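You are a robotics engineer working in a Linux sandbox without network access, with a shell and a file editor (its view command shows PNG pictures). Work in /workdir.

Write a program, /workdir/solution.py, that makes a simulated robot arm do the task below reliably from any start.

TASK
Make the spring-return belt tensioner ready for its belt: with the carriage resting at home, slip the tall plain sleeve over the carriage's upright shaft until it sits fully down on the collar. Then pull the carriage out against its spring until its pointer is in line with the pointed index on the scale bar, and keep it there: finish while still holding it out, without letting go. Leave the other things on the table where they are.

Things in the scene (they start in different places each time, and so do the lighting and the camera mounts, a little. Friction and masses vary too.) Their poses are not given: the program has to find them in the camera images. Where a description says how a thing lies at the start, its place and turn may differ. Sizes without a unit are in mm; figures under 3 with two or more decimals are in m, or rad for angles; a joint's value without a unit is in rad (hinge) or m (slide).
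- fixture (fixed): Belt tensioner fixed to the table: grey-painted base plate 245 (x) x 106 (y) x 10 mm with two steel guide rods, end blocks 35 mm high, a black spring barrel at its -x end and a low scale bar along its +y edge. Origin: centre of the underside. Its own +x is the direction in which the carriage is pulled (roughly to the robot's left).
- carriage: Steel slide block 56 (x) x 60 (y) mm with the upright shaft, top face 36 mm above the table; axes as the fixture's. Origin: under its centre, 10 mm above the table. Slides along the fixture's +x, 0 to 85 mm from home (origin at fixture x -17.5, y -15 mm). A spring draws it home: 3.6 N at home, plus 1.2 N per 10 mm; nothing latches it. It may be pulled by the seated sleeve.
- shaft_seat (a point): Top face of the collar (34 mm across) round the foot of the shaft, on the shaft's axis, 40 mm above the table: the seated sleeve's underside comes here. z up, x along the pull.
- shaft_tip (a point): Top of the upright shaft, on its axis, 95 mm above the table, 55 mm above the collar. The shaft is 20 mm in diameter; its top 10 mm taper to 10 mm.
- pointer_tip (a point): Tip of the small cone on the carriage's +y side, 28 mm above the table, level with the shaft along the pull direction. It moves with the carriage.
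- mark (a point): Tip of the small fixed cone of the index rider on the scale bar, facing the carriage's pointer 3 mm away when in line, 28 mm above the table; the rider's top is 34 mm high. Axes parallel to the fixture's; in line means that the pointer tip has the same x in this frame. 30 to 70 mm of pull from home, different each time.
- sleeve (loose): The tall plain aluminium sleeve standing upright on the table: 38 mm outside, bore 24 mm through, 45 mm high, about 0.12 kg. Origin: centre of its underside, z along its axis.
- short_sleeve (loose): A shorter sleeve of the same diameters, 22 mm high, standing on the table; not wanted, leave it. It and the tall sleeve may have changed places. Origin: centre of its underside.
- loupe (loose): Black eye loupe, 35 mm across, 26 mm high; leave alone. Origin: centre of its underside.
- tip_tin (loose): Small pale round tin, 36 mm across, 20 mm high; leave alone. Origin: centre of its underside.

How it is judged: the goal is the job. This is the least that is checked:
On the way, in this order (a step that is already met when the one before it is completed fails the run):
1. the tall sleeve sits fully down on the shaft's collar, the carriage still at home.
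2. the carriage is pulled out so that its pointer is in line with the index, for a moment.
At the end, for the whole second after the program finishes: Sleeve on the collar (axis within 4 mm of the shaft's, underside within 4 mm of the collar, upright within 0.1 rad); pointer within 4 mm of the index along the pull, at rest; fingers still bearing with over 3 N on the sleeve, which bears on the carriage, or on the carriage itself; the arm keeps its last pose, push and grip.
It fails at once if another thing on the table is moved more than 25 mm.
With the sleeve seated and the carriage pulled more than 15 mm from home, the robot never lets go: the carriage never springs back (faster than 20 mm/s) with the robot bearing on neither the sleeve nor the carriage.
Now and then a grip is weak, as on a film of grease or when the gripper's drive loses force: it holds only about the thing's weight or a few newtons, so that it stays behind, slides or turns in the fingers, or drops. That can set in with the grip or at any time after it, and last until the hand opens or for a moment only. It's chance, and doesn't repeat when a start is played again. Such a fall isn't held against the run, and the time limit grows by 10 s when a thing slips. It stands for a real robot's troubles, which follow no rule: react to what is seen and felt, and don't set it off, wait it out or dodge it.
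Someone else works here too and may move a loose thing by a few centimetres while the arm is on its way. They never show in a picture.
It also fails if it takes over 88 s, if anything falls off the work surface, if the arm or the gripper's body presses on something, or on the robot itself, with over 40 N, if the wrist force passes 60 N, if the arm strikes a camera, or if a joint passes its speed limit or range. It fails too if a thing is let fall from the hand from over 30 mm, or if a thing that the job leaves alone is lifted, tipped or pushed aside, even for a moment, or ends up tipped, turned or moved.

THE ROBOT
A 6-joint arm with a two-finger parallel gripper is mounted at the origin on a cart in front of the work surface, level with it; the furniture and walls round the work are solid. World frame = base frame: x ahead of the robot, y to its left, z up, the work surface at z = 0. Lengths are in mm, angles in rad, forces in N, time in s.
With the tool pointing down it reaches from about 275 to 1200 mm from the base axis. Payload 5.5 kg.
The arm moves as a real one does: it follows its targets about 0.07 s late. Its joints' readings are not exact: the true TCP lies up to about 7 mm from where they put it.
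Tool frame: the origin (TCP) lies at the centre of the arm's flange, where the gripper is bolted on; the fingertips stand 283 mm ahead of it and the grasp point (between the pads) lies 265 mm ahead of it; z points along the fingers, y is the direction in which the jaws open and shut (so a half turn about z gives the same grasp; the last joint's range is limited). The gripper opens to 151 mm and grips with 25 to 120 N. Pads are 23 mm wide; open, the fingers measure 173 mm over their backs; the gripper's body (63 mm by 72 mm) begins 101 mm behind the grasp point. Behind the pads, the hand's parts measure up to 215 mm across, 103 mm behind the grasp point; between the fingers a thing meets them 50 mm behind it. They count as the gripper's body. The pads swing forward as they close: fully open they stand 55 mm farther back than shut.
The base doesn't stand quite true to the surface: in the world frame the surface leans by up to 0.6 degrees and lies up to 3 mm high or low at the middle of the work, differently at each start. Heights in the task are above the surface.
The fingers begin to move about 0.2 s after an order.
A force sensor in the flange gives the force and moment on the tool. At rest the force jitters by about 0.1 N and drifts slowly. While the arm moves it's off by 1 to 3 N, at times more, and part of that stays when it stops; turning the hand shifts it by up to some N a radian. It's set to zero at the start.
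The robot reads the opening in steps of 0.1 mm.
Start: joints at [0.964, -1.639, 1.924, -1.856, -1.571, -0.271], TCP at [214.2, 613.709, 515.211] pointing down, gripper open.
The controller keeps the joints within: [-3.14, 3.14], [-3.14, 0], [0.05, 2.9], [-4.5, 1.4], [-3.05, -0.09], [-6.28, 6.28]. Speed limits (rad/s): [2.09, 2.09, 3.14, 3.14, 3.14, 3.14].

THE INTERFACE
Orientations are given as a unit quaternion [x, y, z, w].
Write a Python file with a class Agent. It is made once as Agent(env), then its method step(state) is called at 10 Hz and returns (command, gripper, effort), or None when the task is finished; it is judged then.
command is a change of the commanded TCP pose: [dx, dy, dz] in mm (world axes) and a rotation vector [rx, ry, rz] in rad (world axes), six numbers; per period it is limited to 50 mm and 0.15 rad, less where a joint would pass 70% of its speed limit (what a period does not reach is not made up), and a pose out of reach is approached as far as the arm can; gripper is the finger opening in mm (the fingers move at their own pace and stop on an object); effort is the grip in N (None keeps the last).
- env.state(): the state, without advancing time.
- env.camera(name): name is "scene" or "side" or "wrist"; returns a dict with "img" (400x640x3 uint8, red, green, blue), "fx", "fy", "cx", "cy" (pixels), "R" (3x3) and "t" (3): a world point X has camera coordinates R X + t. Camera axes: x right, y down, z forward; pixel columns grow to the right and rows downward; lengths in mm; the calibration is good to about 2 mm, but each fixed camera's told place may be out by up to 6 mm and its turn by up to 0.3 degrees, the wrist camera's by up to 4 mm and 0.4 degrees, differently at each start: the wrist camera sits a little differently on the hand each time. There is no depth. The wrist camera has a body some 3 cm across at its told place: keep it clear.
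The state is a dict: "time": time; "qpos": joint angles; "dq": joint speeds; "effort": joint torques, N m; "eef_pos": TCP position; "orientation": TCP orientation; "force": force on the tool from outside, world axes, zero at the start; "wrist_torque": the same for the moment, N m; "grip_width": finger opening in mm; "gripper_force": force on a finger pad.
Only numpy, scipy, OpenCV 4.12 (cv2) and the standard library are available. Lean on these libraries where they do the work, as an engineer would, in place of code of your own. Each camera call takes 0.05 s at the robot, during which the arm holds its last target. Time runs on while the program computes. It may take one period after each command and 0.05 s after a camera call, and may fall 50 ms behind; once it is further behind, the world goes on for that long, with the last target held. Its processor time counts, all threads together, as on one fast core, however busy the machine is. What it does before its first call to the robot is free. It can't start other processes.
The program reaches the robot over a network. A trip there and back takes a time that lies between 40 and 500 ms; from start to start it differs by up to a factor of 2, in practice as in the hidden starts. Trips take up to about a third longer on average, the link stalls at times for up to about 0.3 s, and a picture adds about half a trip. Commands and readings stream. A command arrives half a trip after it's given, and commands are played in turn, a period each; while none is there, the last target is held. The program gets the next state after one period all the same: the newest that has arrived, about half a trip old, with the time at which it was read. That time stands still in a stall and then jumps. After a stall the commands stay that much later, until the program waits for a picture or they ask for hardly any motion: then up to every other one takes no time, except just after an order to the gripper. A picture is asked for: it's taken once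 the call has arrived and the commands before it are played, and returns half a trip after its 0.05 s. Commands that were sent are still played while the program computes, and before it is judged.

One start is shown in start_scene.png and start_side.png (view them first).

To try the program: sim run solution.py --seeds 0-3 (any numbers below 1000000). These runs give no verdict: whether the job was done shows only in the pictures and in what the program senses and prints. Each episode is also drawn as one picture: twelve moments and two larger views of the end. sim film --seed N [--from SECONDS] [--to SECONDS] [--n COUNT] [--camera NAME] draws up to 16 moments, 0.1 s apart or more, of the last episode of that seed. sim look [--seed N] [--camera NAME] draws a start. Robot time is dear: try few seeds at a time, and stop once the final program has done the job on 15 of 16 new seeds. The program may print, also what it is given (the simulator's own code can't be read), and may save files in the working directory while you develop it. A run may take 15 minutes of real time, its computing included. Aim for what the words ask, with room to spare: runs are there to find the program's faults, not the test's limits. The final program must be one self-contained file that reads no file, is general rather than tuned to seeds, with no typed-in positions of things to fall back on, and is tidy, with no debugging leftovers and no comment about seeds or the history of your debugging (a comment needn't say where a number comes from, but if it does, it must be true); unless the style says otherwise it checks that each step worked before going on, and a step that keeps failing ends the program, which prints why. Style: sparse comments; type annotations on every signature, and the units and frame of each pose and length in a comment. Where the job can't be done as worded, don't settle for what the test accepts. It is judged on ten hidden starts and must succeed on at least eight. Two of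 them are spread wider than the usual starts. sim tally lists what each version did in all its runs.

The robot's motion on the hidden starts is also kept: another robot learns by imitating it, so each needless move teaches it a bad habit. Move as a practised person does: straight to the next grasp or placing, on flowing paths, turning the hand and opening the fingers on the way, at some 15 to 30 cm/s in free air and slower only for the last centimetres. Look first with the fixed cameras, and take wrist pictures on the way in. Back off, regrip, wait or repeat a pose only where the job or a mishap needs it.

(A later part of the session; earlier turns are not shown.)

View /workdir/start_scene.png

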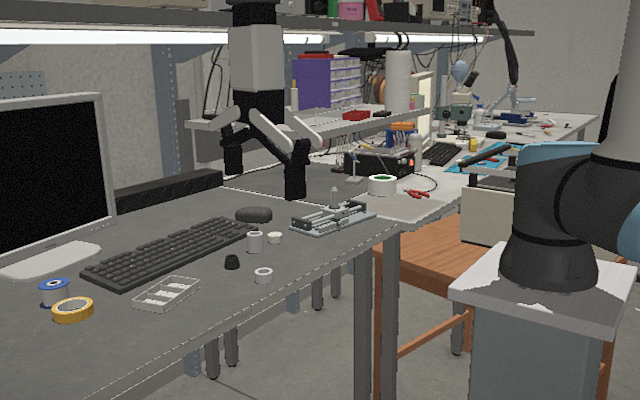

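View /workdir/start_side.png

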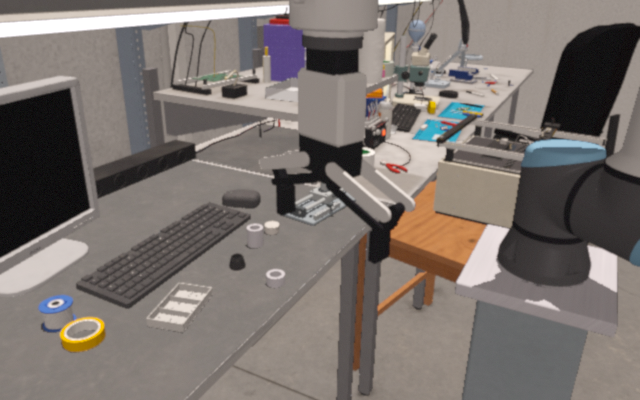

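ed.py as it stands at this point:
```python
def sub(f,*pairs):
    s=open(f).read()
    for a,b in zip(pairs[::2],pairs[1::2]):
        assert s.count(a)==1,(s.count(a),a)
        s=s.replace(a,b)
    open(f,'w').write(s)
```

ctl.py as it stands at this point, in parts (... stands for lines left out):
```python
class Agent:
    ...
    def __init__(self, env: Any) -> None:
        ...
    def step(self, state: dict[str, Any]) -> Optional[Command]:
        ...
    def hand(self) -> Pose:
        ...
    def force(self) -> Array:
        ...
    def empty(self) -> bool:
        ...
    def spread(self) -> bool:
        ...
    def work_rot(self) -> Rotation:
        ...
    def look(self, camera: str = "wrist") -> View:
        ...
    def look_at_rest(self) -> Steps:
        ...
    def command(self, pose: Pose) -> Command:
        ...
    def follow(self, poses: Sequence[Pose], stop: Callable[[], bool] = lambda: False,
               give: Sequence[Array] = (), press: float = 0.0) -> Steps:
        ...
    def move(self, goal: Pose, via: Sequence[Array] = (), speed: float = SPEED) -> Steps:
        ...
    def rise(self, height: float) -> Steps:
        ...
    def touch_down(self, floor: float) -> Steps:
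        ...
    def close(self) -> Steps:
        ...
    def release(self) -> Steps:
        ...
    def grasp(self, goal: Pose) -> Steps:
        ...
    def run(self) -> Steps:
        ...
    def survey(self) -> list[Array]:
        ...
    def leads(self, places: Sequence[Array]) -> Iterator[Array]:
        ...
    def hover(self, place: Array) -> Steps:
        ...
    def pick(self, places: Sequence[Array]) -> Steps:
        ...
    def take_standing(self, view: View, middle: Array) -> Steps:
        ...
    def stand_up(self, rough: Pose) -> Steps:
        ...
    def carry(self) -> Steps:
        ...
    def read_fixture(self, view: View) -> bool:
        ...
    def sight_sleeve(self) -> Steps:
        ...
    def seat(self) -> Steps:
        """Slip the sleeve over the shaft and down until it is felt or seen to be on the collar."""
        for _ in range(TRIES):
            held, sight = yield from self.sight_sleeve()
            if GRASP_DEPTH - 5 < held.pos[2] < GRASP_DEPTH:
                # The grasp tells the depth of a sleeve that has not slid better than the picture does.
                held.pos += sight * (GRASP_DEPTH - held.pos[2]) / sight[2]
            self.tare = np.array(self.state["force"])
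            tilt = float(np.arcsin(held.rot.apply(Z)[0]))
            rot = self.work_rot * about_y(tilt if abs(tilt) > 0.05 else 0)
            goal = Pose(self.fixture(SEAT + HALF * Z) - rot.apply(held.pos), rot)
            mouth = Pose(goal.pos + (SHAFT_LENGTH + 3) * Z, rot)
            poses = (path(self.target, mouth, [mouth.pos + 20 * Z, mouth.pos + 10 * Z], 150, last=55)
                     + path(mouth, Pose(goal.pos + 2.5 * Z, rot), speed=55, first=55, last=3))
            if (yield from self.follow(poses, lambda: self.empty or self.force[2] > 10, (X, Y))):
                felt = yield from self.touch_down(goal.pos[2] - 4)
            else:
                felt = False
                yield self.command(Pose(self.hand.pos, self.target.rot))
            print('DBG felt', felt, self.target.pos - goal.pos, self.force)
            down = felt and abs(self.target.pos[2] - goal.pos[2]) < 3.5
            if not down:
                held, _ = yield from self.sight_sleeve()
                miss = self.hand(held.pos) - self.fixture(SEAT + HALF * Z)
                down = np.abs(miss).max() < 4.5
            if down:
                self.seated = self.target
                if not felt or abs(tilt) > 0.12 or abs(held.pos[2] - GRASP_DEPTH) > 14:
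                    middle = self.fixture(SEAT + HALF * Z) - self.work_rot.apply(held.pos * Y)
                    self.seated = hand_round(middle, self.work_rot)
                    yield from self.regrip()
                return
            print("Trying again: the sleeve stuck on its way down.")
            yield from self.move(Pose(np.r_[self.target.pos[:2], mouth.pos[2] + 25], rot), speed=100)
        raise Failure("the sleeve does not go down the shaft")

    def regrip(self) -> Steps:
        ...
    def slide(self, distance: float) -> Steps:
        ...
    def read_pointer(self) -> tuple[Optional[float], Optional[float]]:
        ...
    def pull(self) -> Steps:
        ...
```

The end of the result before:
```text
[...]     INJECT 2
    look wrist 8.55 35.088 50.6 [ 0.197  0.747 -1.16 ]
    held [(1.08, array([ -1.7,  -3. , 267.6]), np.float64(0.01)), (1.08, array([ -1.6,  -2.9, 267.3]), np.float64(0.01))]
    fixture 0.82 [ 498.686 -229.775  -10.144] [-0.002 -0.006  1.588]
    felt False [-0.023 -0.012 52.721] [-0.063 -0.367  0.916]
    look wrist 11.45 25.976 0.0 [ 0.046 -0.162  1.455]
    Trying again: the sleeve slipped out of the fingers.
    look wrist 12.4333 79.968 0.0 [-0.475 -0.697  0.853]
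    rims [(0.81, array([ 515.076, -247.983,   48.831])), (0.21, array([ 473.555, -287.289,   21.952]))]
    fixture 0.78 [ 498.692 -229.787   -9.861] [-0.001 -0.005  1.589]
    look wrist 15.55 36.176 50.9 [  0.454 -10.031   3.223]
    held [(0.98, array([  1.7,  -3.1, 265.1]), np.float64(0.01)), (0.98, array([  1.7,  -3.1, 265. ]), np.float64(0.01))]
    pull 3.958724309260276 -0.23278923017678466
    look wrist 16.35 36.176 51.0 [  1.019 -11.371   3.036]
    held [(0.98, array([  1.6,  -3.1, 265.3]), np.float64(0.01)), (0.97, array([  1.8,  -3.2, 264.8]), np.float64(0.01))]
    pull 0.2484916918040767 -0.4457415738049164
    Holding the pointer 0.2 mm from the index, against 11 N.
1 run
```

```bash
cd /workdir; python3 - <<'E'
from ed import sub
sub('ctl.py','''            mouth = Pose''','''            doubt = 2.7 + 10 * abs(tilt)  # in the collar's height, mm
            mouth = Pose''','goal.pos + 2.5 * Z','goal.pos + doubt * Z','goal.pos[2]) < 3.5','goal.pos[2]) < doubt + 1')
E
cat > mk.sh <<'E'
cat per.py per2.py ctl.py | grep -v "DBG" > solution.py
E
sh mk.sh; python3 -m pyflakes solution.py; awk 'length>115' solution.py; cat solution.py | head -330
```

```bash
cd /workdir; tail -n +331 solution.py
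```

```text
"""Seat the tall sleeve on the tensioner's shaft, pull the carriage to the index and hold it there.

Lengths are in mm, angles in rad, forces in N and times in s. Poses are in the world frame
unless a comment names another.
"""
from __future__ import annotations

from dataclasses import dataclass
from typing import Any, Callable, Generator, Iterator, Optional, Sequence

import cv2
import numpy as np
from scipy.interpolate import BPoly, make_interp_spline
from scipy.ndimage import map_coordinates
from scipy.optimize import least_squares
from scipy.spatial.transform import Rotation

Array = np.ndarray
Command = tuple[Array, float, float]
Steps = Generator[Command, None, Any]
Model = Callable[[Array], Array]  # a thing's outline as seen from a point (mm) in its own frame
X, Y, Z = np.eye(3)

# Sleeve frame (origin at the middle of the tall sleeve, z along the bore), mm.
# The radii are the mean ones of the faceted walls.
SLEEVE_RADIUS, BORE_RADIUS, SLEEVE_HEIGHT, SHORT_HEIGHT = 18.8, 11.9, 45.0, 22.0
HALF = SLEEVE_HEIGHT / 2

# Fixture frame with the carriage at home, mm. A box is its low and its high corner;
# the sizes are those of the edges as they show in pictures, chamfers allowed for.
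SEAT = np.array([-17.5, -15.0, 40.0])
SHAFT_RADIUS, SHAFT_LENGTH = 10.0, 55.0
PLATE = np.array([[-122.5, -53.0, 0.0], [122.5, 53.0, 8.0]])
END_BLOCKS = np.array([[[-118.3, -47.0, 10.0], [-104.8, 17.0, 34.5]],
                       [[104.8, -47.0, 10.0], [118.3, 17.0, 34.5]]])
SCALE_BAR = np.array([[-1.5, 42.0, 10.0], [109.2, 51.5, 23.5]])
CARRIAGE = np.array([[-45.5, -45.0, 11.0], [10.5, 15.0, 34.5]])
SHAFT = np.array([[-27.5, -25.0, 36.0], [-7.5, -5.0, 93.0]])
# Round parts, as centre and radius. The rod's y and the carriage's screw are taken from SEAT.
ROD = np.array([0.0, 21.3, 23.3, 4.2])
BARREL = np.array([-80.0, -15.0, 23.2, 10.8])
PLATE_SCREW = np.array([99.2, 26.2, 14.3, 2.5])
CARRIAGE_SCREW = np.array([21.2, 22.2, -4.0, 3.1])
INDEX_RANGE = (24.0, 76.0)  # pulls at which the index is looked for
PULL_PLAY = 2.8  # bore clearance and give of the arm, taken up before the carriage follows

# World frame, mm: low and high xy corner of the stretch of bench that is searched.
BENCH = np.array([[390.0, -400.0], [760.0, 560.0]])

# Tool frame, mm.
GRASP_DEPTH = 268.0  # middle of the held sleeve
HAND_HULL = np.array([[x, side * y, z] for side in (-1, 1) for x, y, z in
                      [(20, 14, 292), (12, 32, 283), (18, 58, 235), (0, 45, 150)]])
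HAND_LINKS_ROW = 218  # wrist picture row below which the pale finger links show
LOOK_OPENING, GRASP_OPENING, SHUT_OPENING, EMPTY_OPENING = 80.0, 56.0, 26.0, 31.0

GRIP = 50.0  # N
PERIOD = 0.1
SPEED, ACCELERATION, TURN_RATE = 280.0, 550.0, 1.2  # mm/s, mm/s^2, rad/s
TRIES = 4


class Mishap(Exception):
    """A step went wrong in a way that another try may mend."""


class Failure(Exception):
    """The job cannot go on."""


@dataclass
class Pose:
    """A frame within its parent: position in mm, and orientation."""
    pos: Array
    rot: Rotation

    def __call__(self, points: Array) -> Array:
        return self.rot.apply(points) + self.pos

    def __mul__(self, child: Pose) -> Pose:
        return Pose(self(child.pos), self.rot * child.rot)

    def inv(self) -> Pose:
        return Pose(-self.rot.inv().apply(self.pos), self.rot.inv())

    @property
    def yaw(self) -> float:
        x, y, _ = self.rot.apply(X)
        return float(np.arctan2(y, x))


def unit(v: Array) -> Array:
    return v / (np.linalg.norm(v, axis=-1, keepdims=True) + 1e-9)


def about_z(yaw: float) -> Rotation:
    return Rotation.from_rotvec(yaw * Z)


def about_y(tilt: float) -> Rotation:
    return Rotation.from_rotvec(tilt * Y)


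def pointing_down(yaw: float) -> Rotation:
    """Hand orientation with the fingers down and the camera's side towards yaw."""
    return about_z(yaw) * Rotation.from_rotvec(np.pi * X)


def hand_round(middle: Array, rot: Rotation) -> Pose:
    """TCP pose that has a sleeve's middle (mm) between the pads."""
    return Pose(middle - rot.apply(GRASP_DEPTH * Z), rot)


# An outline has one row per edge point: position (mm) and tangent in the thing's own frame, and
# a shade, which is 1 if the thing is brighter than what lies round it, -1 if darker, 0 if either.

def line(a: Array, b: Array, shade: int, step: float = 4.0) -> Array:
    n = max(2, round(np.linalg.norm(b - a) / step))
    share = (np.arange(n)[:, None] + 0.5) / n
    return np.c_[a + share * (b - a), np.tile(unit(b - a), (n, 1)), np.full(n, shade)]


def circle(centre: Array, radius: float, shade: int, n: int) -> Array:
    angle = np.linspace(0, 2 * np.pi, n, endpoint=False)
    radial = np.c_[np.cos(angle), np.sin(angle), np.zeros(n)]
    return np.c_[centre + radius * radial, np.cross(Z, radial), np.full(n, shade)]


def box_top(box: Array, shade: int, step: float = 4.0) -> Array:
    (x0, y0, _), (x1, y1, z) = box
    corners = np.array([[x0, y0, z], [x1, y0, z], [x1, y1, z], [x0, y1, z]])
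    return np.vstack([line(corners[i - 1], corners[i], shade, step) for i in range(4)])


def flanks(a: Array, b: Array, radii: tuple[float, float], eye: Array, shade: int,
           step: float = 4.0) -> Array:
    """The two silhouette lines of a cylinder or cone from a to b, seen from eye."""
    side = unit(np.cross(b - a, eye - a))
    return np.vstack([line(a + radii[0] * side, b + radii[1] * side, shade, step),
                      line(b - radii[1] * side, a - radii[0] * side, shade, step)])


def unhidden(outline: Array, eye: Array, boxes: Sequence[Array]) -> Array:
    """The edge points whose line of sight passes through none of the boxes."""
    points = outline[:, :3]
    sight = unit(eye - points) + 1e-9
    keep = np.ones(len(points), bool)
    for low, high in boxes:
        ends = np.stack([low + 0.5 - points, high - 0.5 - points]) / sight
        keep &= np.maximum(ends.min(0).max(1), 0) > ends.max(0).min(1)
    return outline[keep]


def carriage_outline(eye: Array) -> Array:
    """Carriage at home; eye in the fixture frame, mm."""
    screws = [circle(SEAT + CARRIAGE_SCREW[:3] * [sx, sy, 1], CARRIAGE_SCREW[3], -1, 12)
              for sx in (-1, 1) for sy in (-1, 1)]
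    pointer = flanks(SEAT + [0, 32, -12], SEAT + [0, 42, -12], (4.2, 1.0), eye, -1, 1.5)
    parts = [box_top(CARRIAGE, 1), circle(SEAT - Z, 17, -1, 28), pointer, *screws]
    return unhidden(np.vstack(parts), eye, [CARRIAGE, SHAFT])


def frame_outline(eye: Array, travel: float) -> Array:
    """The fixture's fixed parts with the carriage travel mm out; eye in the fixture frame, mm."""
    barrel = BARREL[:3]
    parts = [box_top(PLATE, 0, 6), box_top(SCALE_BAR, 1),
             flanks(barrel - 23 * X, barrel + 23 * X, (BARREL[3], BARREL[3]), eye, -1)]
    for side, block in zip((-1, 1), END_BLOCKS):
        rod = ROD[:3] * [1, side, 1] + SEAT * Y
        foot = np.array([side * np.abs(block[:, 0]).min(), SEAT[1], block[0, 2]])
        parts += [box_top(block, 0), line(foot + 30 * side * Y, foot - 30 * side * Y, -1),
                  flanks(rod - 104 * X, rod + 104 * X, (ROD[3], ROD[3]), eye, 1, 6),
                  circle(PLATE_SCREW[:3] * [side, 1, 1], PLATE_SCREW[3], -1, 20)]
    solids = [*END_BLOCKS, SCALE_BAR, CARRIAGE + travel * X, SHAFT + travel * X]
    return unhidden(np.vstack(parts), eye, solids)


def fixture_outline(eye: Array) -> Array:
    """The whole fixture with the carriage at home; eye in the fixture frame, mm."""
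    shaft = flanks(SEAT, SEAT + 45 * Z, (SHAFT_RADIUS, SHAFT_RADIUS), eye, 0)
    return np.vstack([frame_outline(eye, 0), carriage_outline(eye), shaft])


def rider_outline(eye: Array) -> Array:
    """The index rider, as it would stand for no pull; eye in the fixture frame, mm."""
    x = SEAT[0]
    left, right = (22.0 if side * (eye[0] - x) > 7 else 33.5 for side in (-1, 1))
    return np.vstack([
        line(np.array([x - 7, 51, left]), np.array([x - 7, 42, left]), -1, 1),
        line(np.array([x + 7, 42, right]), np.array([x + 7, 51, right]), -1, 1),
        line(np.array([x + 4, 53.5, 33]), np.array([x - 4, 53.5, 33]), -1, 1.5),
        flanks(np.array([x, 38, 28]), np.array([x, 32, 28]), (3.8, 1.0), eye, -1, 1),
        flanks(np.array([x, 55, 28]), np.array([x, 59, 28]), (4.5, 4.5), eye, 1, 1)])


def rim_outline(n: int, shade: int = 1) -> Array:
    return np.vstack([circle(HALF * Z, SLEEVE_RADIUS, shade, n), circle(HALF * Z, BORE_RADIUS, -shade, n)])


def near_arc(eye: Array, height: float) -> Array:
    """The part of a sleeve's girth at this height that faces eye; both in the sleeve frame, mm."""
    girth = circle(height * Z, SLEEVE_RADIUS, 0, 48)
    return girth[girth[:, :2] @ eye[:2] > SLEEVE_RADIUS ** 2]


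def wall_outline(eye: Array, top: float, foot: float) -> Array:
    """A sleeve's wall between two heights, and its foot; all in the sleeve frame, mm."""
    return np.vstack([near_arc(eye, foot), flanks(foot * Z, top * Z, (SLEEVE_RADIUS,) * 2, eye, 0)])


def foot_outline(eye: Array) -> Array:
    """The tall sleeve's lower edges, beside it and through its bore; eye in the sleeve frame, mm."""
    bore = circle(-HALF * Z, BORE_RADIUS, 0, 32)
    at_top = bore[:, :2] + (eye[:2] - bore[:, :2]) * SLEEVE_HEIGHT / (eye[2] + HALF)
    return np.vstack([near_arc(eye, -HALF), bore[np.linalg.norm(at_top, axis=1) < BORE_RADIUS]])


def sleeve_outline(eye: Array) -> Array:
    """Rim and foot of the tall sleeve; eye in the sleeve frame, mm."""
    return np.vstack([rim_outline(48, 0), foot_outline(eye)])


def lying_outline(eye: Array) -> Array:
    """The tall sleeve seen from its side; eye in the sleeve frame, mm."""
    parts = [flanks(-HALF * Z, HALF * Z, (SLEEVE_RADIUS,) * 2, eye, 0, 2.5)]
    for end in (-1, 1):
        if end * eye[2] > HALF + 0.2 * np.linalg.norm(eye):
            parts += [circle(end * HALF * Z, SLEEVE_RADIUS, 0, 40), circle(end * HALF * Z, BORE_RADIUS, 0, 20)]
        else:
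            parts.append(near_arc(eye, end * HALF))
    return np.vstack(parts)


class View:
    """One picture with its calibration, and the matching of outlines to it."""

    def __init__(self, shot: dict[str, Any]) -> None:
        self.rotation, self.shift = np.asarray(shot["R"], float), np.asarray(shot["t"], float)
        self.intrinsics = np.array([[shot["fx"], 0, shot["cx"]], [0, shot["fy"], shot["cy"]], [0, 0, 1]])
        self.eye = -self.rotation.T @ self.shift  # world, mm
        self.grey = cv2.cvtColor(shot["img"], cv2.COLOR_RGB2GRAY).astype(np.float32)
        self.usable = np.ones_like(self.grey)
        self.slopes: dict[float, Array] = {}

    def homogeneous(self, points: Array) -> Array:
        return (points @ self.rotation.T + self.shift) @ self.intrinsics.T

    def project(self, points: Array) -> Array:
        """Pixels of world points (mm)."""
        q = self.homogeneous(points)
        return q[..., :2] / np.maximum(q[..., 2:], 1)

    def on_plane(self, pixels: Array, height: float) -> Array:
        """World points (mm) at the given height (mm) that lie behind the pixels."""
        rays = np.c_[pixels, np.ones(len(pixels))] @ np.linalg.inv(self.intrinsics).T @ self.rotation
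        return self.eye + rays * ((height - self.eye[2]) / np.minimum(rays[:, 2:], -1e-6))

    def grid(self, low: Array, high: Array, height: float, step: float) -> Array:
        """World points (mm) at one height between two xy corners, step pixels apart."""
        rows, cols = self.grey.shape
        corners = np.array([[x, y, height] for x in (low[0], high[0]) for y in (low[1], high[1])])
        pixels = np.clip(self.project(corners), 0, [cols, rows])
        (u0, v0), (u1, v1) = pixels.min(0), pixels.max(0)
        points = self.on_plane(np.mgrid[u0:u1:step, v0:v1:step].reshape(2, -1).T, height)
        return points[np.all((points[:, :2] > low[:2]) & (points[:, :2] < high[:2]), axis=1)]

    def brightness(self, points: Array) -> Array:
        """Grey levels at world points (mm)."""
        return map_coordinates(self.grey, self.project(points).T[::-1], order=1)

    def mask(self, points: Array) -> None:
        """Ignore the part of the picture within the hull of the world points (mm)."""
        cv2.fillConvexPoly(self.usable, cv2.convexHull(self.project(points).astype(np.int32)), 0)
        self.slopes.clear()

    def slope(self, blur: float) -> Array:
        """Gradient of log brightness, which is much the same in light and in shadow."""
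        if blur not in self.slopes:
            level = np.log(cv2.GaussianBlur(self.grey, (0, 0), blur) + 30)
            pair = [cv2.Scharr(level, cv2.CV_32F, dx, 1 - dx) * self.usable for dx in (1, 0)]
            self.slopes[blur] = cv2.merge(pair) * np.float32(np.hypot(blur, 0.7) / 32)
        return self.slopes[blur]

    def normals(self, outline: Array, pose: Pose) -> Array:
        """Inward unit normals of the outline in the picture."""
        points = outline[:, :3]
        along = unit(self.project(pose(points + 0.1 * outline[:, 3:6])) - self.project(pose(points)))
        return np.c_[along[:, 1], -along[:, 0]].astype(np.float32)

    def scores(self, outline: Array, pose: Pose, places: Array, blur: float) -> Array:
        """Match, -1 to 1, of the outline turned as in pose with its origin at each place (mm)."""
        pixels = self.project(pose(outline[:, :3]))
        outline = outline[map_coordinates(self.usable, pixels.T[::-1], order=0, cval=1) > 0]
        if not len(outline) or not len(places):
            return np.zeros(len(places))
        normals = self.normals(outline, pose)
        spread = (pose.rot.apply(outline[:, :3]) @ (self.intrinsics @ self.rotation).T).astype(np.float32)
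        signed = outline[:, 6] != 0
        normals[signed] *= outline[signed, 6:].astype(np.float32)
        result = []
        for chunk in np.array_split(self.homogeneous(places).astype(np.float32), len(places) // 500 + 1):
            u, v, w = (chunk[:, i, None] + spread[:, i] for i in range(3))
            slope = cv2.remap(self.slope(blur), u / w, v / w, cv2.INTER_LINEAR)
            du, dv = cv2.split(slope)
            match = (du * normals[:, 0] + dv * normals[:, 1]) / (cv2.magnitude(du, dv) + 0.015)
            result.append(np.where(signed, match, 2 * match * match - 0.4).mean(1))
        return np.concatenate(result)

    def score(self, outline: Array, pose: Pose, blur: float = 0.8) -> float:
        return float(self.scores(outline, pose, pose.pos[None], blur)[0])

    def nearest_edges(self, outline: Array, pose: Pose, reach: float) -> tuple[Array, Array, Array]:
        """For each outline point: the pixel of the edge by it, its normal, and a weight of 0 to 1."""
        normals, pixels = self.normals(outline, pose), self.project(pose(outline[:, :3]))
        steps = np.arange(-reach - 1, reach + 1.01, 0.125)
        path = (pixels[:, None] + steps[:, None] * normals[:, None]).astype(np.float32)
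        level = cv2.remap(cv2.GaussianBlur(self.grey, (0, 0), 0.7), path, None, cv2.INTER_CUBIC)
        rise, steps = level[:, 12:] - level[:, :-12], steps[6:-6]
        rise = np.where(outline[:, 6:] == 0, np.abs(rise), rise * outline[:, 6:])
        peaks = (rise[:, 1:-1] >= rise[:, :-2]) & (rise[:, 1:-1] >= rise[:, 2:])
        contrast = np.maximum(rise[:, 1:-1], 0) * peaks / (level[:, 7:-7] + 30)
        strength = contrast ** 2 / (contrast ** 2 + 0.03 ** 2)
        best = np.argmax(strength * np.exp(-(steps[1:-1] / reach) ** 2), axis=1)
        usable = cv2.remap(self.usable, path, None, cv2.INTER_NEAREST).min(1)
        return pixels + steps[best + 1, None] * normals, normals, strength[np.arange(len(best)), best] * usable

    def fit(self, model: Model, start: Pose, slack: Sequence[float],
            reaches: Sequence[float] = (5, 3, 2, 1.5)) -> Pose:
        """Refine a pose. slack: the start's likely error along (mm) and about (rad) its own axes."""
        def moved(change: Array) -> Pose:
```

```text
            return start * Pose(change[:3] * slack[:3], Rotation.from_rotvec(change[3:] * slack[3:]))

        def misfit(change: Array) -> Array:
            return ((self.project(moved(change)(outline[:, :3])) - found) * normals).sum(1)

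        change = np.zeros(6)
        for reach in reaches:
            outline = model(moved(change).inv()(self.eye))
            found, normals, weights = self.nearest_edges(outline, moved(change), reach)
            for _ in range(2):
                trust = np.sqrt(weights / (1 + (misfit(change) * 3 / reach) ** 2))
                change = least_squares(lambda c: np.r_[misfit(c) * trust * 1.5 / reach, c], change,
                                       max_nfev=3, x_scale=10).x
        return moved(change)


def peaks_of(places: Array, scores: Array, count: int, apart: float) -> list[tuple[float, Array]]:
    """The best places, at least apart mm from one another, with their scores."""
    found = []
    while len(found) < count and len(scores):
        best = np.argmax(scores)
        found.append((float(scores[best]), places[best]))
        away = np.linalg.norm(places - places[best], axis=1) > apart
        places, scores = places[away], scores[away]
    return found


def sweep(view: View, model: Model, places: Array, turns: Sequence[Rotation],
          blur: float, thin: int) -> tuple[float, Pose]:
    """Best score and pose among the places (mm) and turns, trying every thin-th edge point."""
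    best = []
    for turn in turns:
        middle = Pose(places.mean(0), turn)
        scores = view.scores(model(middle.inv()(view.eye))[::thin], middle, places, blur)
        best.append((float(scores.max()), Pose(places[np.argmax(scores)], turn)))
    return max(best, key=lambda item: item[0])


def off_fixture(places: Array, fixture: Pose) -> Array:
    """The places (mm) that are not over the fixture's plate."""
    return places[np.any(np.abs(fixture.inv()(places)[:, :2]) > PLATE[1, :2], axis=1)]


def spot_fixture(view: View) -> Optional[Pose]:
    """Rough pose of the fixture from a fixed camera."""
    turns = [about_z(np.pi / 2 + a) for a in np.arange(-0.8, 0.81, 0.1)]
    _, pose = sweep(view, fixture_outline, view.grid(*BENCH, 0, 2), turns, 1.3, 4)
    turns = [about_z(pose.yaw + a) for a in np.arange(-0.2, 0.21, 0.04)]
    score, pose = sweep(view, fixture_outline, view.grid(pose.pos - 30, pose.pos + 30, 0, 1), turns, 0.8, 2)
    return pose if score > 0.28 else None


def spot_sleeves(view: View, fixture: Pose) -> list[Array]:
    """Rough middles (mm) of the standing sleeves from a fixed camera, the likelier tall one first."""
    places = off_fixture(view.grid(*BENCH, HALF, 1), fixture)
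    scores = view.scores(rim_outline(12), Pose(places.mean(0), about_z(0)), places, 0.7)
    pale = 1.25 * np.median(view.brightness(places[::10]))
    face = circle(HALF * Z, (SLEEVE_RADIUS + BORE_RADIUS) / 2, 0, 12)[:, :3]
    found = []
    for score, place in peaks_of(places, scores, 20, 35):
        if score > 0.33 and np.median(view.brightness(place + face)) > pale:
            pose, eye = Pose(place, about_z(0)), view.eye - place
            tall = view.score(wall_outline(eye, -2, -HALF), pose)
            short = view.score(wall_outline(eye, HALF - SHORT_HEIGHT + 1, HALF - SHORT_HEIGHT), pose)
            found.append((score + 0.25 * max(tall, short, 0), score + tall - short, place))
    pair = sorted(found, key=lambda item: -item[0])[:2]
    return [place for _, _, place in sorted(pair, key=lambda item: -item[1])]


def measure_fixture(view: View, rough: Pose) -> Optional[Pose]:
    """Pose of the fixture, with its carriage at home, from a wrist picture."""
    turns = [about_z(rough.yaw + a) for a in np.arange(-0.16, 0.17, 0.04)]
    places = view.grid(rough.pos - 60, rough.pos + 60, rough.pos[2], 3)
    _, pose = sweep(view, fixture_outline, places, turns, 2, 4)
    sight = unit(view.eye - pose.pos)
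    starts = [sweep(view, fixture_outline, view.grid(place - 5, place + 5, place[2], 1),
                    [about_z(pose.yaw + a) for a in (-0.02, 0, 0.02)], 1.2, 2)
              for place in pose.pos + np.outer(np.arange(-12, 13, 4), sight)]
    fits = [view.fit(fixture_outline, start, [10, 10, 10, 0.007, 0.007, 0.1], (3, 2, 1.5))
            for _, start in sorted(starts, key=lambda item: -item[0])[:2]]
    score, pose = max(((view.score(fixture_outline(fit.inv()(view.eye)), fit), fit) for fit in fits),
                      key=lambda item: item[0])
    return pose if score > 0.28 else None


def measure_slide(view: View, model: Model, fixture: Pose, low: float, high: float) -> Optional[float]:
    """How far (mm), between low and high, a part stands out along the fixture's x."""
    def slid(travel: float) -> Pose:
        return Pose(fixture(travel * X), fixture.rot)

    travel, travels = (low + high) / 2, np.arange(low, high, 0.5)
    for _ in range(2):
        outline = model(slid(travel).inv()(view.eye))
        scores = view.scores(outline, slid(travel), fixture(np.outer(travels, X)), 0.8)
        travel = travels[np.argmax(scores)]
    pose = view.fit(model, slid(travel), [3, 0.3, 0.01, 1e-4, 1e-4, 1e-4], (2, 1.5))
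    return float(fixture.inv()(pose.pos)[0]) if scores.max() > 0.28 else None


def standing_sleeve(view: View, near: Array, reach: float) -> Optional[Array]:
    """Middle (mm) of the upright tall sleeve within reach (mm) of near, from a wrist picture."""
    rim = rim_outline(40)
    rough = []
    for rise in (6, -6, -18, -30):
        places = view.grid(near - reach, near + reach, near[2] + rise, 3)
        rough += peaks_of(places, view.scores(rim_outline(12), Pose(near, about_z(0)), places, 1.5), 2, 30)
    fits = [view.fit(lambda _: rim, Pose(place, about_z(0)), [20] * 3 + [1e-3] * 3, (4, 2, 1.5))
            for _, place in sorted(rough, key=lambda item: -item[0])[:6]]
    middles = np.array([pose.pos for pose in fits])
    scores = np.array([min(view.score(edge, pose) for edge in np.split(rim, 2)) for pose in fits])
    # The short sleeve's rim has the same size but lies lower.
    tall = [middle for score, middle in peaks_of(middles, scores, 2, 37)
            if score > max(0.45, 0.7 * scores.max()) and -17 < middle[2] - near[2] < 20]
    return max(tall, key=lambda middle: middle[2], default=None)


def lying_sleeve(view: View, fixture: Pose, blur: float) -> Optional[Pose]:
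    """Pose of the tall sleeve lying on its side on the bench; blur (pixels) suits the camera's range."""
    turns = [about_z(yaw) * about_y(np.pi / 2) for yaw in np.linspace(0, np.pi, 16, endpoint=False)]
    places = off_fixture(view.grid(*BENCH, fixture.pos[2] + SLEEVE_RADIUS, 2 * blur), fixture)
    _, tiles = np.unique(places[:, :2] // 130, axis=0, return_inverse=True)
    rough = [sweep(view, lying_outline, places[tiles.ravel() == tile], turns, blur, 3)
             for tile in range(tiles.max() + 1)]
    pale = 0.85 * np.median(view.brightness(places[::10]))
    found = []
    for _, pose in sorted(rough, key=lambda item: -item[0])[:4]:
        pose = view.fit(lying_outline, pose, [2, 10, 10, 0.2, 1e-3, 1e-3], (2.5 * blur, 2, 1.5))
        score = view.score(lying_outline(pose.inv()(view.eye)), pose)
        back = pose(np.outer(np.linspace(-15, 15, 7), Z)) + SLEEVE_RADIUS * Z
        if score > 0.62 and np.median(view.brightness(back)) > pale:
            found.append((score, pose))
    return max(found, key=lambda item: item[0])[1] if found else None


def held_sleeve(view: View, hand: Pose) -> Optional[Pose]:
    """Pose of the sleeve between the pads, where it may have slid or turned."""
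    def foot_match(pose: Pose, blur: float) -> float:
        return view.score(foot_outline(pose.inv()(view.eye)), pose, blur)

    def match(pose: Pose) -> float:
        return 0.65 * view.score(rim_outline(48, 0), pose) + 0.35 * foot_match(pose, 0.8)

    def refined(start: Pose) -> Pose:
        return view.fit(sleeve_outline, start, [5, 5, 5, 0.005, 0.04, 1e-3], (4, 2, 1.5))

    def tilted(tilt: float) -> Pose:
        rot = level * about_y(tilt)
        return Pose(straight(HALF * Z) - rot.apply(HALF * Z), rot)

    places = hand(np.mgrid[-20:21:1.5, -6:7:1.5, -16:36:2].reshape(3, -1).T + GRASP_DEPTH * Z)
    level = hand.rot * pointing_down(0)
    straight = refined(sweep(view, sleeve_outline, places, [level], 1.5, 2)[1])
    tilts = np.arange(-0.8, 0.8, 0.03)
    likely = peaks_of(tilts[:, None], np.array([foot_match(tilted(tilt), 1.5) for tilt in tilts]), 3, 0.1)
    pose = max((refined(tilted(tilt[0])) for _, tilt in likely), key=match)
    if match(pose) < match(straight) + 0.1:
        pose = straight
    return pose if match(pose) > 0.35 else None


def obstacles(view: View, sleeve: Pose, fixture: Pose) -> Array:
    """Points (mm) on the fixture and on the things round the sleeve, from a wrist picture."""
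    surface = fixture.pos[2]
    bench_grey = np.percentile(view.brightness(view.grid(sleeve.pos - 110, sleeve.pos + 110, surface, 4)), 88)
    pale = (view.grey > max(190, 1.4 * bench_grey)).astype(np.uint8)
    shell = np.vstack([circle(end * (HALF + 4) * Z, SLEEVE_RADIUS + 4, 0, 24)[:, :3] for end in (-1, 1)])
    cv2.fillConvexPoly(pale, cv2.convexHull(view.project(sleeve(shell)).astype(np.int32)), 0)
    points = [fixture(box_top(PLATE, 0, 8)[:, :3]),
              view.on_plane(np.argwhere(pale[:HAND_LINKS_ROW])[::3, ::-1], surface + 18)]

    # Round things are also found by their outline, which holds in shadow.
    places = view.grid(sleeve.pos - 90, sleeve.pos + 90, surface, 2)
    places = places[np.linalg.norm((places - sleeve.pos)[:, :2], axis=1) > 37]
    body = circle(12 * Z, 13, 0, 24)[:, :3]
    for disc, greyest in ((circle(21 * Z, 18, 1, 20), np.inf), (circle(3 * Z, 17.5, -1, 20), 0.36 * bench_grey)):
        scores = view.scores(disc, Pose(places.mean(0), about_z(0)), places, 1.5)
        points += [place + disc[:, :3] for score, place in peaks_of(places, scores, 2, 30)
                   if score > 0.7 and np.percentile(view.brightness(place + body), 25) < greyest]
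    return np.vstack(points)


def finger_room(points: Array, middle: Array, yaw: float, breadth: float = 12.0) -> float:
    """Level gap (mm) between the points and open fingers of this half breadth round middle."""
    local = np.abs(about_z(-yaw).apply(points - middle)[:, :2])
    beyond = np.abs(local - [0, GRASP_OPENING / 2]) - [breadth, 12]
    return float(np.linalg.norm(np.maximum(beyond, 0), axis=1).min())


def path(start: Pose, goal: Pose, via: Sequence[Array] = (), speed: float = SPEED,
         first: float = 0.0, last: float = 0.0) -> list[Pose]:
    """TCP poses, one a period, along a Bezier curve with control points via (mm).

    speed, first and last are the top, entry and exit speed in mm/s.
    """
    curve = BPoly(np.array([start.pos, *via, goal.pos])[:, None], [0, 1])
    points = curve((1 - np.cos(np.linspace(0, np.pi, 200))) / 2)
    turn = (goal.rot * start.rot.inv()).as_rotvec()
    lengths = np.linalg.norm(np.diff(points, axis=0), axis=1) + 1e-6
    lengths *= max(1, np.linalg.norm(turn) * speed / TURN_RATE / lengths.sum())
    way = np.r_[0, np.cumsum(lengths)]
    ramps = np.minimum(first ** 2 + 2 * ACCELERATION * way, last ** 2 + 2 * ACCELERATION * (way[-1] - way))
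    speeds = np.minimum(speed, np.sqrt(ramps))
    times = np.r_[0, np.cumsum(2 * lengths / (speeds[1:] + speeds[:-1]))]
    ticks = np.linspace(0, times[-1], int(np.ceil(times[-1] / PERIOD)) + 1)[1:]
    samples = make_interp_spline(times, np.c_[points, way / way[-1]], k=1)(ticks)
    return [Pose(row[:3], Rotation.from_rotvec(row[3] * turn) * start.rot) for row in samples]


class Agent:
    """Runs the job as a generator that yields one command a period."""

    def __init__(self, env: Any) -> None:
        cv2.setNumThreads(1)
        self.env = env
        self.job = self.run()
        self.opening = LOOK_OPENING  # mm
        self.state: dict[str, Any] = {}
        self.target: Pose  # commanded TCP pose
        self.fixture: Pose
        self.seated: Pose  # TCP pose that holds the seated sleeve with the carriage at home
        self.stand: Optional[Array] = None  # middle of the sleeve where it first stood, mm
        self.index: Optional[float] = None  # pull from home to the index, mm
        self.tare = np.zeros(3)  # force reading out of contact, N

    def step(self, state: dict[str, Any]) -> Optional[Command]:
        self.state = state
        try:
            return next(self.job, None)
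        except (Failure, Mishap) as reason:
            print(f"Stopped: {reason}.")
            return None

    @property
    def hand(self) -> Pose:
        return Pose(np.array(self.state["eef_pos"], float), Rotation.from_quat(self.state["orientation"]))

    @property
    def force(self) -> Array:
        return np.asarray(self.state["force"]) - self.tare

    @property
    def empty(self) -> bool:
        return self.state["grip_width"] < EMPTY_OPENING

    @property
    def spread(self) -> bool:
        return self.state["grip_width"] > 2 * SLEEVE_RADIUS + 2

    @property
    def work_rot(self) -> Rotation:
        """Jaws along the pull, so that a pad pushes the sleeve, and the camera on the scale's side."""
        return pointing_down(self.fixture.yaw + np.pi / 2)

    def look(self, camera: str = "wrist") -> View:
        view = View(self.env.camera(camera))
        self.state = self.env.state()
        return view

    def look_at_rest(self) -> Steps:
        """A wrist picture for which the hand's reading holds."""
        yield from self.follow([self.target] * 2)
        return self.look()

    def command(self, pose: Pose) -> Command:
        change = np.r_[pose.pos - self.target.pos, (pose.rot * self.target.rot.inv()).as_rotvec()]
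        self.target = pose
        return change, self.opening, GRIP

    def follow(self, poses: Sequence[Pose], stop: Callable[[], bool] = lambda: False,
               give: Sequence[Array] = (), press: float = 0.0) -> Steps:
        """Play TCP poses, giving way to force along the axes in give and bearing down with press (N).

        Returns False if stop ended it early.
        """
        offset = np.zeros(3)
        for pose in poses:
            if stop():
                return False
            for axis in give:
                load = (self.force - press * Z) @ axis
                offset += 0.012 * np.clip(load - np.clip(load, -2, 2), -5, 5) * axis
            yield self.command(Pose(pose.pos + offset, pose.rot))
        return True

    def move(self, goal: Pose, via: Sequence[Array] = (), speed: float = SPEED) -> Steps:
        yield from self.follow(path(self.target, goal, via, speed))

    def rise(self, height: float) -> Steps:
        """Go straight up until the point between the pads is height (mm) above the bench."""
        lift = self.fixture.pos[2] + height - self.target(GRASP_DEPTH * Z)[2]
        if lift > 0:
            yield from self.move(Pose(self.target.pos + lift * Z, self.target.rot))

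    def touch_down(self, floor: float) -> Steps:
< truncated lines 295-302 >
...              break
            # The target leads the late reading by 1.1 mm at most, which bounds the force.
            height = max(self.target.pos[2] - 0.27, min(self.hand.pos[2], start) - 1.1, floor)
            yield self.command(Pose(np.r_[self.target.pos[:2], min(height, self.target.pos[2])], self.target.rot))
        return False

    def close(self) -> Steps:
        """Shut the fingers on the sleeve; a grip that stays weak is let go and taken again."""
        for _ in range(TRIES):
            self.opening = SHUT_OPENING
            deadline = self.state["time"] + 2
            while self.state["time"] < deadline:
                yield self.command(self.target)
                if self.empty:
                    raise Mishap("the fingers closed on nothing")
                if not self.spread and self.state["gripper_force"] > GRIP / 2:
                    return
            yield from self.release()
        raise Mishap("the fingers got no firm grip")

    def release(self) -> Steps:
        self.opening = GRASP_OPENING
        yield from self.follow([self.target] * 3)
        yield from self.follow([self.target] * 15, lambda: self.state["grip_width"] > GRASP_OPENING - 10)

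    def grasp(self, goal: Pose) -> Steps:
        """Come in along the fingers to a TCP pose and grip."""
        self.opening, self.tare = GRASP_OPENING, np.array(self.state["force"])
        back = goal.rot.apply(-Z)
        span = (self.target.pos - goal.pos) @ back
        poses = path(self.target, goal, [goal.pos + share * span * back for share in (0.95, 0.75, 0.5)], 180)
        if not (yield from self.follow(poses, lambda: self.force[2] > 15)):
            raise Mishap("a finger met something on the way to the sleeve")
        yield from self.close()

    def run(self) -> Steps:
        self.target = self.hand
        places = self.survey()
        for _ in range(TRIES):
            try:
                on_shaft = yield from self.pick(places)
                if on_shaft:
                    self.seated = self.target
                else:
                    yield from self.carry()
                    yield from self.seat()
                yield from self.pull()
                return
            except Mishap as mishap:
                print(f"Trying again: {mishap}.")
                places = [self.hand(GRASP_DEPTH * Z)]
                self.opening = GRASP_OPENING
                yield from self.rise(105)
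        raise Failure(f"the sleeve was lost {TRIES} times")

    def survey(self) -> list[Array]:
        """Find the fixture with a fixed camera; returns likely middles (mm) of the tall sleeve."""
        fixture = None
        for camera in ("scene", "side", "scene"):
            view = self.look(camera)
            fixture = fixture or spot_fixture(view)
            if fixture and (places := spot_sleeves(view, fixture)):
                self.fixture = fixture
                return places
        raise Failure("the fixed cameras do not show the " + ("sleeve" if fixture else "fixture"))

    def leads(self, places: Sequence[Array]) -> Iterator[Array]:
        """Places (mm) to look for the sleeve at: those given, then what the fixed cameras show."""
        yield from places
        for camera in ("scene", "side"):
            view = self.look(camera)
            if lying := lying_sleeve(view, self.fixture, 0.8):
                yield lying.pos
            yield from spot_sleeves(view, self.fixture)[:1]
        yield self.fixture(SEAT)

    def hover(self, place: Array) -> Steps:
        """Bring the open hand over a place (mm) and return the wrist picture from there."""
        self.opening = LOOK_OPENING
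        track = np.linspace(self.target.pos, place, 20)
        by_shaft = np.linalg.norm((track - self.fixture(SEAT))[:, :2], axis=1).min() < 100
        height = self.fixture.pos[2] + (145 if by_shaft else 102)
        goal = hand_round(np.r_[place[:2], height] - self.work_rot.apply(12 * X), self.work_rot)
        drop = self.target.pos[2] - goal.pos[2]
        via = [goal.pos + min(drop, 60) * Z] if drop > 0 else [self.target.pos - drop * Z] * 2
        yield from self.move(goal, via)
        return self.look()

    def pick(self, places: Sequence[Array]) -> Steps:
        """Find the tall sleeve and grip it from above; True if it was on the shaft already."""
        for place in self.leads(places):
            view = yield from self.hover(place)
            seat = self.fixture(SEAT + HALF * Z)
            if np.linalg.norm((place - seat)[:2]) < 70 and (middle := standing_sleeve(view, seat, 45)) is not None:
                self.read_fixture(view)
                if np.linalg.norm(middle - self.fixture(SEAT + HALF * Z)) < 8:
                    yield from self.grasp(hand_round(middle, self.work_rot))
                    return True
            middle = standing_sleeve(view, np.r_[place[:2], self.fixture.pos[2] + HALF], 140)
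            if middle is None and self.stand is not None and (lying := lying_sleeve(view, self.fixture, 1.6)):
                yield from self.stand_up(lying)
                view = yield from self.hover(self.stand)
                middle = standing_sleeve(view, self.stand, 140)
            if middle is not None:
                if self.stand is None:
                    self.stand, self.fixture.pos[2] = middle, middle[2] - HALF
                yield from self.take_standing(view, middle)
                return False
        raise Failure("the tall sleeve is nowhere in sight")

    def take_standing(self, view: View, middle: Array) -> Steps:
        """Grip the sleeve at middle (mm), turned from the working grip only as its neighbours require."""
        points = obstacles(view, Pose(middle, about_z(0)), self.fixture)
        yaw = self.fixture.yaw + np.pi / 2
        turn = max(np.linspace(-1.5, 1.5, 31), key=lambda a: min(finger_room(points, middle, yaw + a), 8) - abs(a))
        goal = hand_round(middle, pointing_down(yaw + turn))
        if abs(turn) > 0.3 or np.linalg.norm((goal.pos - self.target.pos)[:2]) > 70:
            yield from self.move(Pose(np.r_[goal.pos[:2], self.target.pos[2]], goal.rot))
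        yield from self.grasp(goal)

    def stand_up(self, rough: Pose) -> Steps:
        """Grip the fallen sleeve aslant, give it a quarter turn and set it down where it first stood."""
        view = yield from self.hover(rough.pos)
        lying = lying_sleeve(view, self.fixture, 1.6)
        if lying is None:
            raise Mishap("the fallen sleeve has rolled out of sight")
        axis = lying.rot.apply(Z)
        axis *= -np.sign(axis[0])
        yaw = np.arctan2(axis[1], axis[0]) % (2 * np.pi)
        if finger_room(obstacles(view, lying, self.fixture), lying.pos, yaw, 20) <= 0:
            raise Failure("the fallen sleeve lies too close to something else to be gripped")
        # The hand leans towards the robot and away from the shaft.
        side = np.sign(axis @ (unit(lying.pos - self.fixture(SEAT)) - X))
        slant = pointing_down(yaw) * about_y(-side * np.pi / 4)
        grip = hand_round(lying.pos - slant.apply(9 * Z), slant)
        yield from self.move(Pose(grip(-50 * Z) + 20 * Z, slant), [grip(-50 * Z) + 150 * Z])
        yield from self.grasp(grip)

        end_yaw = np.pi + side * np.pi / 2
        upright = pointing_down(end_yaw) * about_y(side * np.pi / 4)
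        rest = hand_round(self.stand - upright.apply(9 * Z), upright)
        top = hand_round((lying.pos + self.stand) / 2 + 130 * Z, pointing_down((yaw + end_yaw) / 2))
        poses = (path(grip, top, [grip.pos + 200 * Z], last=120)
                 + path(top, Pose(rest.pos + 9 * Z, upright), [rest.pos + 200 * Z], first=120))
        if not (yield from self.follow(poses + poses[-1:] * 6, lambda: self.empty)):
            raise Mishap("the sleeve slipped out while being turned")
        self.tare = np.array(self.state["force"])
        yield from self.touch_down(rest.pos[2] - 8)
        yield from self.release()
        clear = hand_round(self.stand + 90 * Z, self.work_rot)
        yield from self.move(clear, [rest.pos + 150 * Z, rest.pos + 200 * Z])

    def carry(self) -> Steps:
        """Lift the sleeve and bring it over the shaft, high enough to clear it after a slide."""
        start = self.target
        goal = hand_round(self.fixture(SEAT + (SHAFT_LENGTH + 32 + HALF) * Z), self.work_rot)
        lift = (goal.pos - start.pos) * Z
        poses = path(start, goal, [start.pos + 0.7 * lift, start.pos + lift])
        if not (yield from self.follow(poses, lambda: self.empty)):
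            raise Mishap("the sleeve slipped out of the fingers")

    def read_fixture(self, view: View) -> bool:
        """Update the fixture's pose and the index from a wrist picture; False if it is not made out."""
        view.mask(self.hand(HAND_HULL))
        fixture = measure_fixture(view, self.fixture)
        if fixture:
            self.fixture = fixture
            self.index = measure_slide(view, rider_outline, fixture, *INDEX_RANGE) or self.index
        return fixture is not None

    def sight_sleeve(self) -> Steps:
        """Measure the held sleeve and the fixture in one picture, so that the camera's errors cancel.

        Returns the sleeve's pose and the line of sight to it (mm), both in the tool frame.
        """
        for _ in range(TRIES):
            view = yield from self.look_at_rest()
            if self.empty:
                raise Mishap("the sleeve slipped out of the fingers")
            sleeve = held_sleeve(view, self.hand)
            if sleeve and self.read_fixture(view):
                held = self.hand.inv() * sleeve
                return held, held.pos - self.hand.inv()(view.eye)
        raise Failure("the wrist camera does not show the " + ("fixture" if sleeve else "sleeve in the hand"))

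    def seat(self) -> Steps:
        """Slip the sleeve over the shaft and down until it is felt or seen to be on the collar."""
        for _ in range(TRIES):
            held, sight = yield from self.sight_sleeve()
            if GRASP_DEPTH - 5 < held.pos[2] < GRASP_DEPTH:
                # The grasp tells the depth of a sleeve that has not slid better than the picture does.
                held.pos += sight * (GRASP_DEPTH - held.pos[2]) / sight[2]
            self.tare = np.array(self.state["force"])
            tilt = float(np.arcsin(held.rot.apply(Z)[0]))
            rot = self.work_rot * about_y(tilt if abs(tilt) > 0.05 else 0)
            goal = Pose(self.fixture(SEAT + HALF * Z) - rot.apply(held.pos), rot)
            doubt = 2.7 + 10 * abs(tilt)  # in the collar's height, mm
            mouth = Pose(goal.pos + (SHAFT_LENGTH + 3) * Z, rot)
            poses = (path(self.target, mouth, [mouth.pos + 20 * Z, mouth.pos + 10 * Z], 150, last=55)
                     + path(mouth, Pose(goal.pos + doubt * Z, rot), speed=55, first=55, last=3))
            if (yield from self.follow(poses, lambda: self.empty or self.force[2] > 10, (X, Y))):
                felt = yield from self.touch_down(goal.pos[2] - 4)
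            else:
                felt = False
                yield self.command(Pose(self.hand.pos, self.target.rot))
            down = felt and abs(self.target.pos[2] - goal.pos[2]) < doubt + 1
            if not down:
                held, _ = yield from self.sight_sleeve()
                miss = self.hand(held.pos) - self.fixture(SEAT + HALF * Z)
                down = np.abs(miss).max() < 4.5
            if down:
                self.seated = self.target
                if not felt or abs(tilt) > 0.12 or abs(held.pos[2] - GRASP_DEPTH) > 14:
                    middle = self.fixture(SEAT + HALF * Z) - self.work_rot.apply(held.pos * Y)
                    self.seated = hand_round(middle, self.work_rot)
                    yield from self.regrip()
                return
            print("Trying again: the sleeve stuck on its way down.")
            yield from self.move(Pose(np.r_[self.target.pos[:2], mouth.pos[2] + 25], rot), speed=100)
        raise Failure("the sleeve does not go down the shaft")

    def regrip(self) -> Steps:
        """Take a fresh grip on the seated sleeve, with the carriage at home."""
        yield from self.release()
        yield from self.move(self.seated, speed=100)
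        self.tare = np.array(self.state["force"])
        yield from self.close()

    def slide(self, distance: float) -> Steps:
        """Move the hand distance (mm) along the guide rods, keeping the sleeve lightly on the collar."""
        along, across, up = self.fixture.rot.as_matrix().T
        poses = path(self.target, Pose(self.target.pos + distance * along, self.target.rot), speed=80)
        done = yield from self.follow(poses + poses[-1:], lambda: np.linalg.norm(self.force) > 45, (across, up), 6)
        if not done:
            raise Failure("the carriage is jammed")

    def read_pointer(self) -> tuple[Optional[float], Optional[float]]:
        """The pull still lacking and the sleeve's height over the collar (mm); None where not made out."""
        view = self.look()
        sleeve = held_sleeve(view, self.hand)
        view.mask(self.hand(HAND_HULL))
        travel = float((self.hand.pos - self.seated.pos) @ self.fixture.rot.apply(X)) - PULL_PLAY
        fixture = view.fit(lambda eye: frame_outline(eye, travel), self.fixture,
                           [3, 3, 3, 0.005, 0.005, 0.01], (3, 2, 1.5))
        self.index = measure_slide(view, rider_outline, fixture, *INDEX_RANGE) or self.index
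        pointer = measure_slide(view, carriage_outline, fixture, travel - 12, travel + 12)
        lacking = None if pointer is None or self.index is None else self.index - pointer
        return lacking, float(fixture.inv()(sleeve.pos)[2] - HALF - SEAT[2]) if sleeve else None

    def pull(self) -> Steps:
        """Draw the carriage out until the wrist camera shows its pointer in line with the index."""
        if self.index is None:
            self.read_fixture(self.look())
        if self.index is None:
            raise Failure("the wrist camera does not show the index")
        distance = self.index + PULL_PLAY
        for _ in range(2 * TRIES):
            yield from self.slide(distance)
            lacking, gap = self.read_pointer()
            loose = self.spread or self.empty or self.state["gripper_force"] < GRIP / 5
            if loose or (gap is not None and gap > 4):
                print("Trying again: the grip gave way during the pull.")
                yield from self.move(self.seated, speed=60)
                yield from self.regrip()
                distance = self.index + PULL_PLAY
            elif lacking is not None and abs(lacking) < 1.2:
                load = -self.force @ self.fixture.rot.apply(X)
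                print(f"Holding the pointer {abs(lacking):.1f} mm from the index, against {load:.0f} N.")
                return
            else:
                distance = lacking or 0.0
        raise Failure("the pointer could not be seen in line with the index")
```

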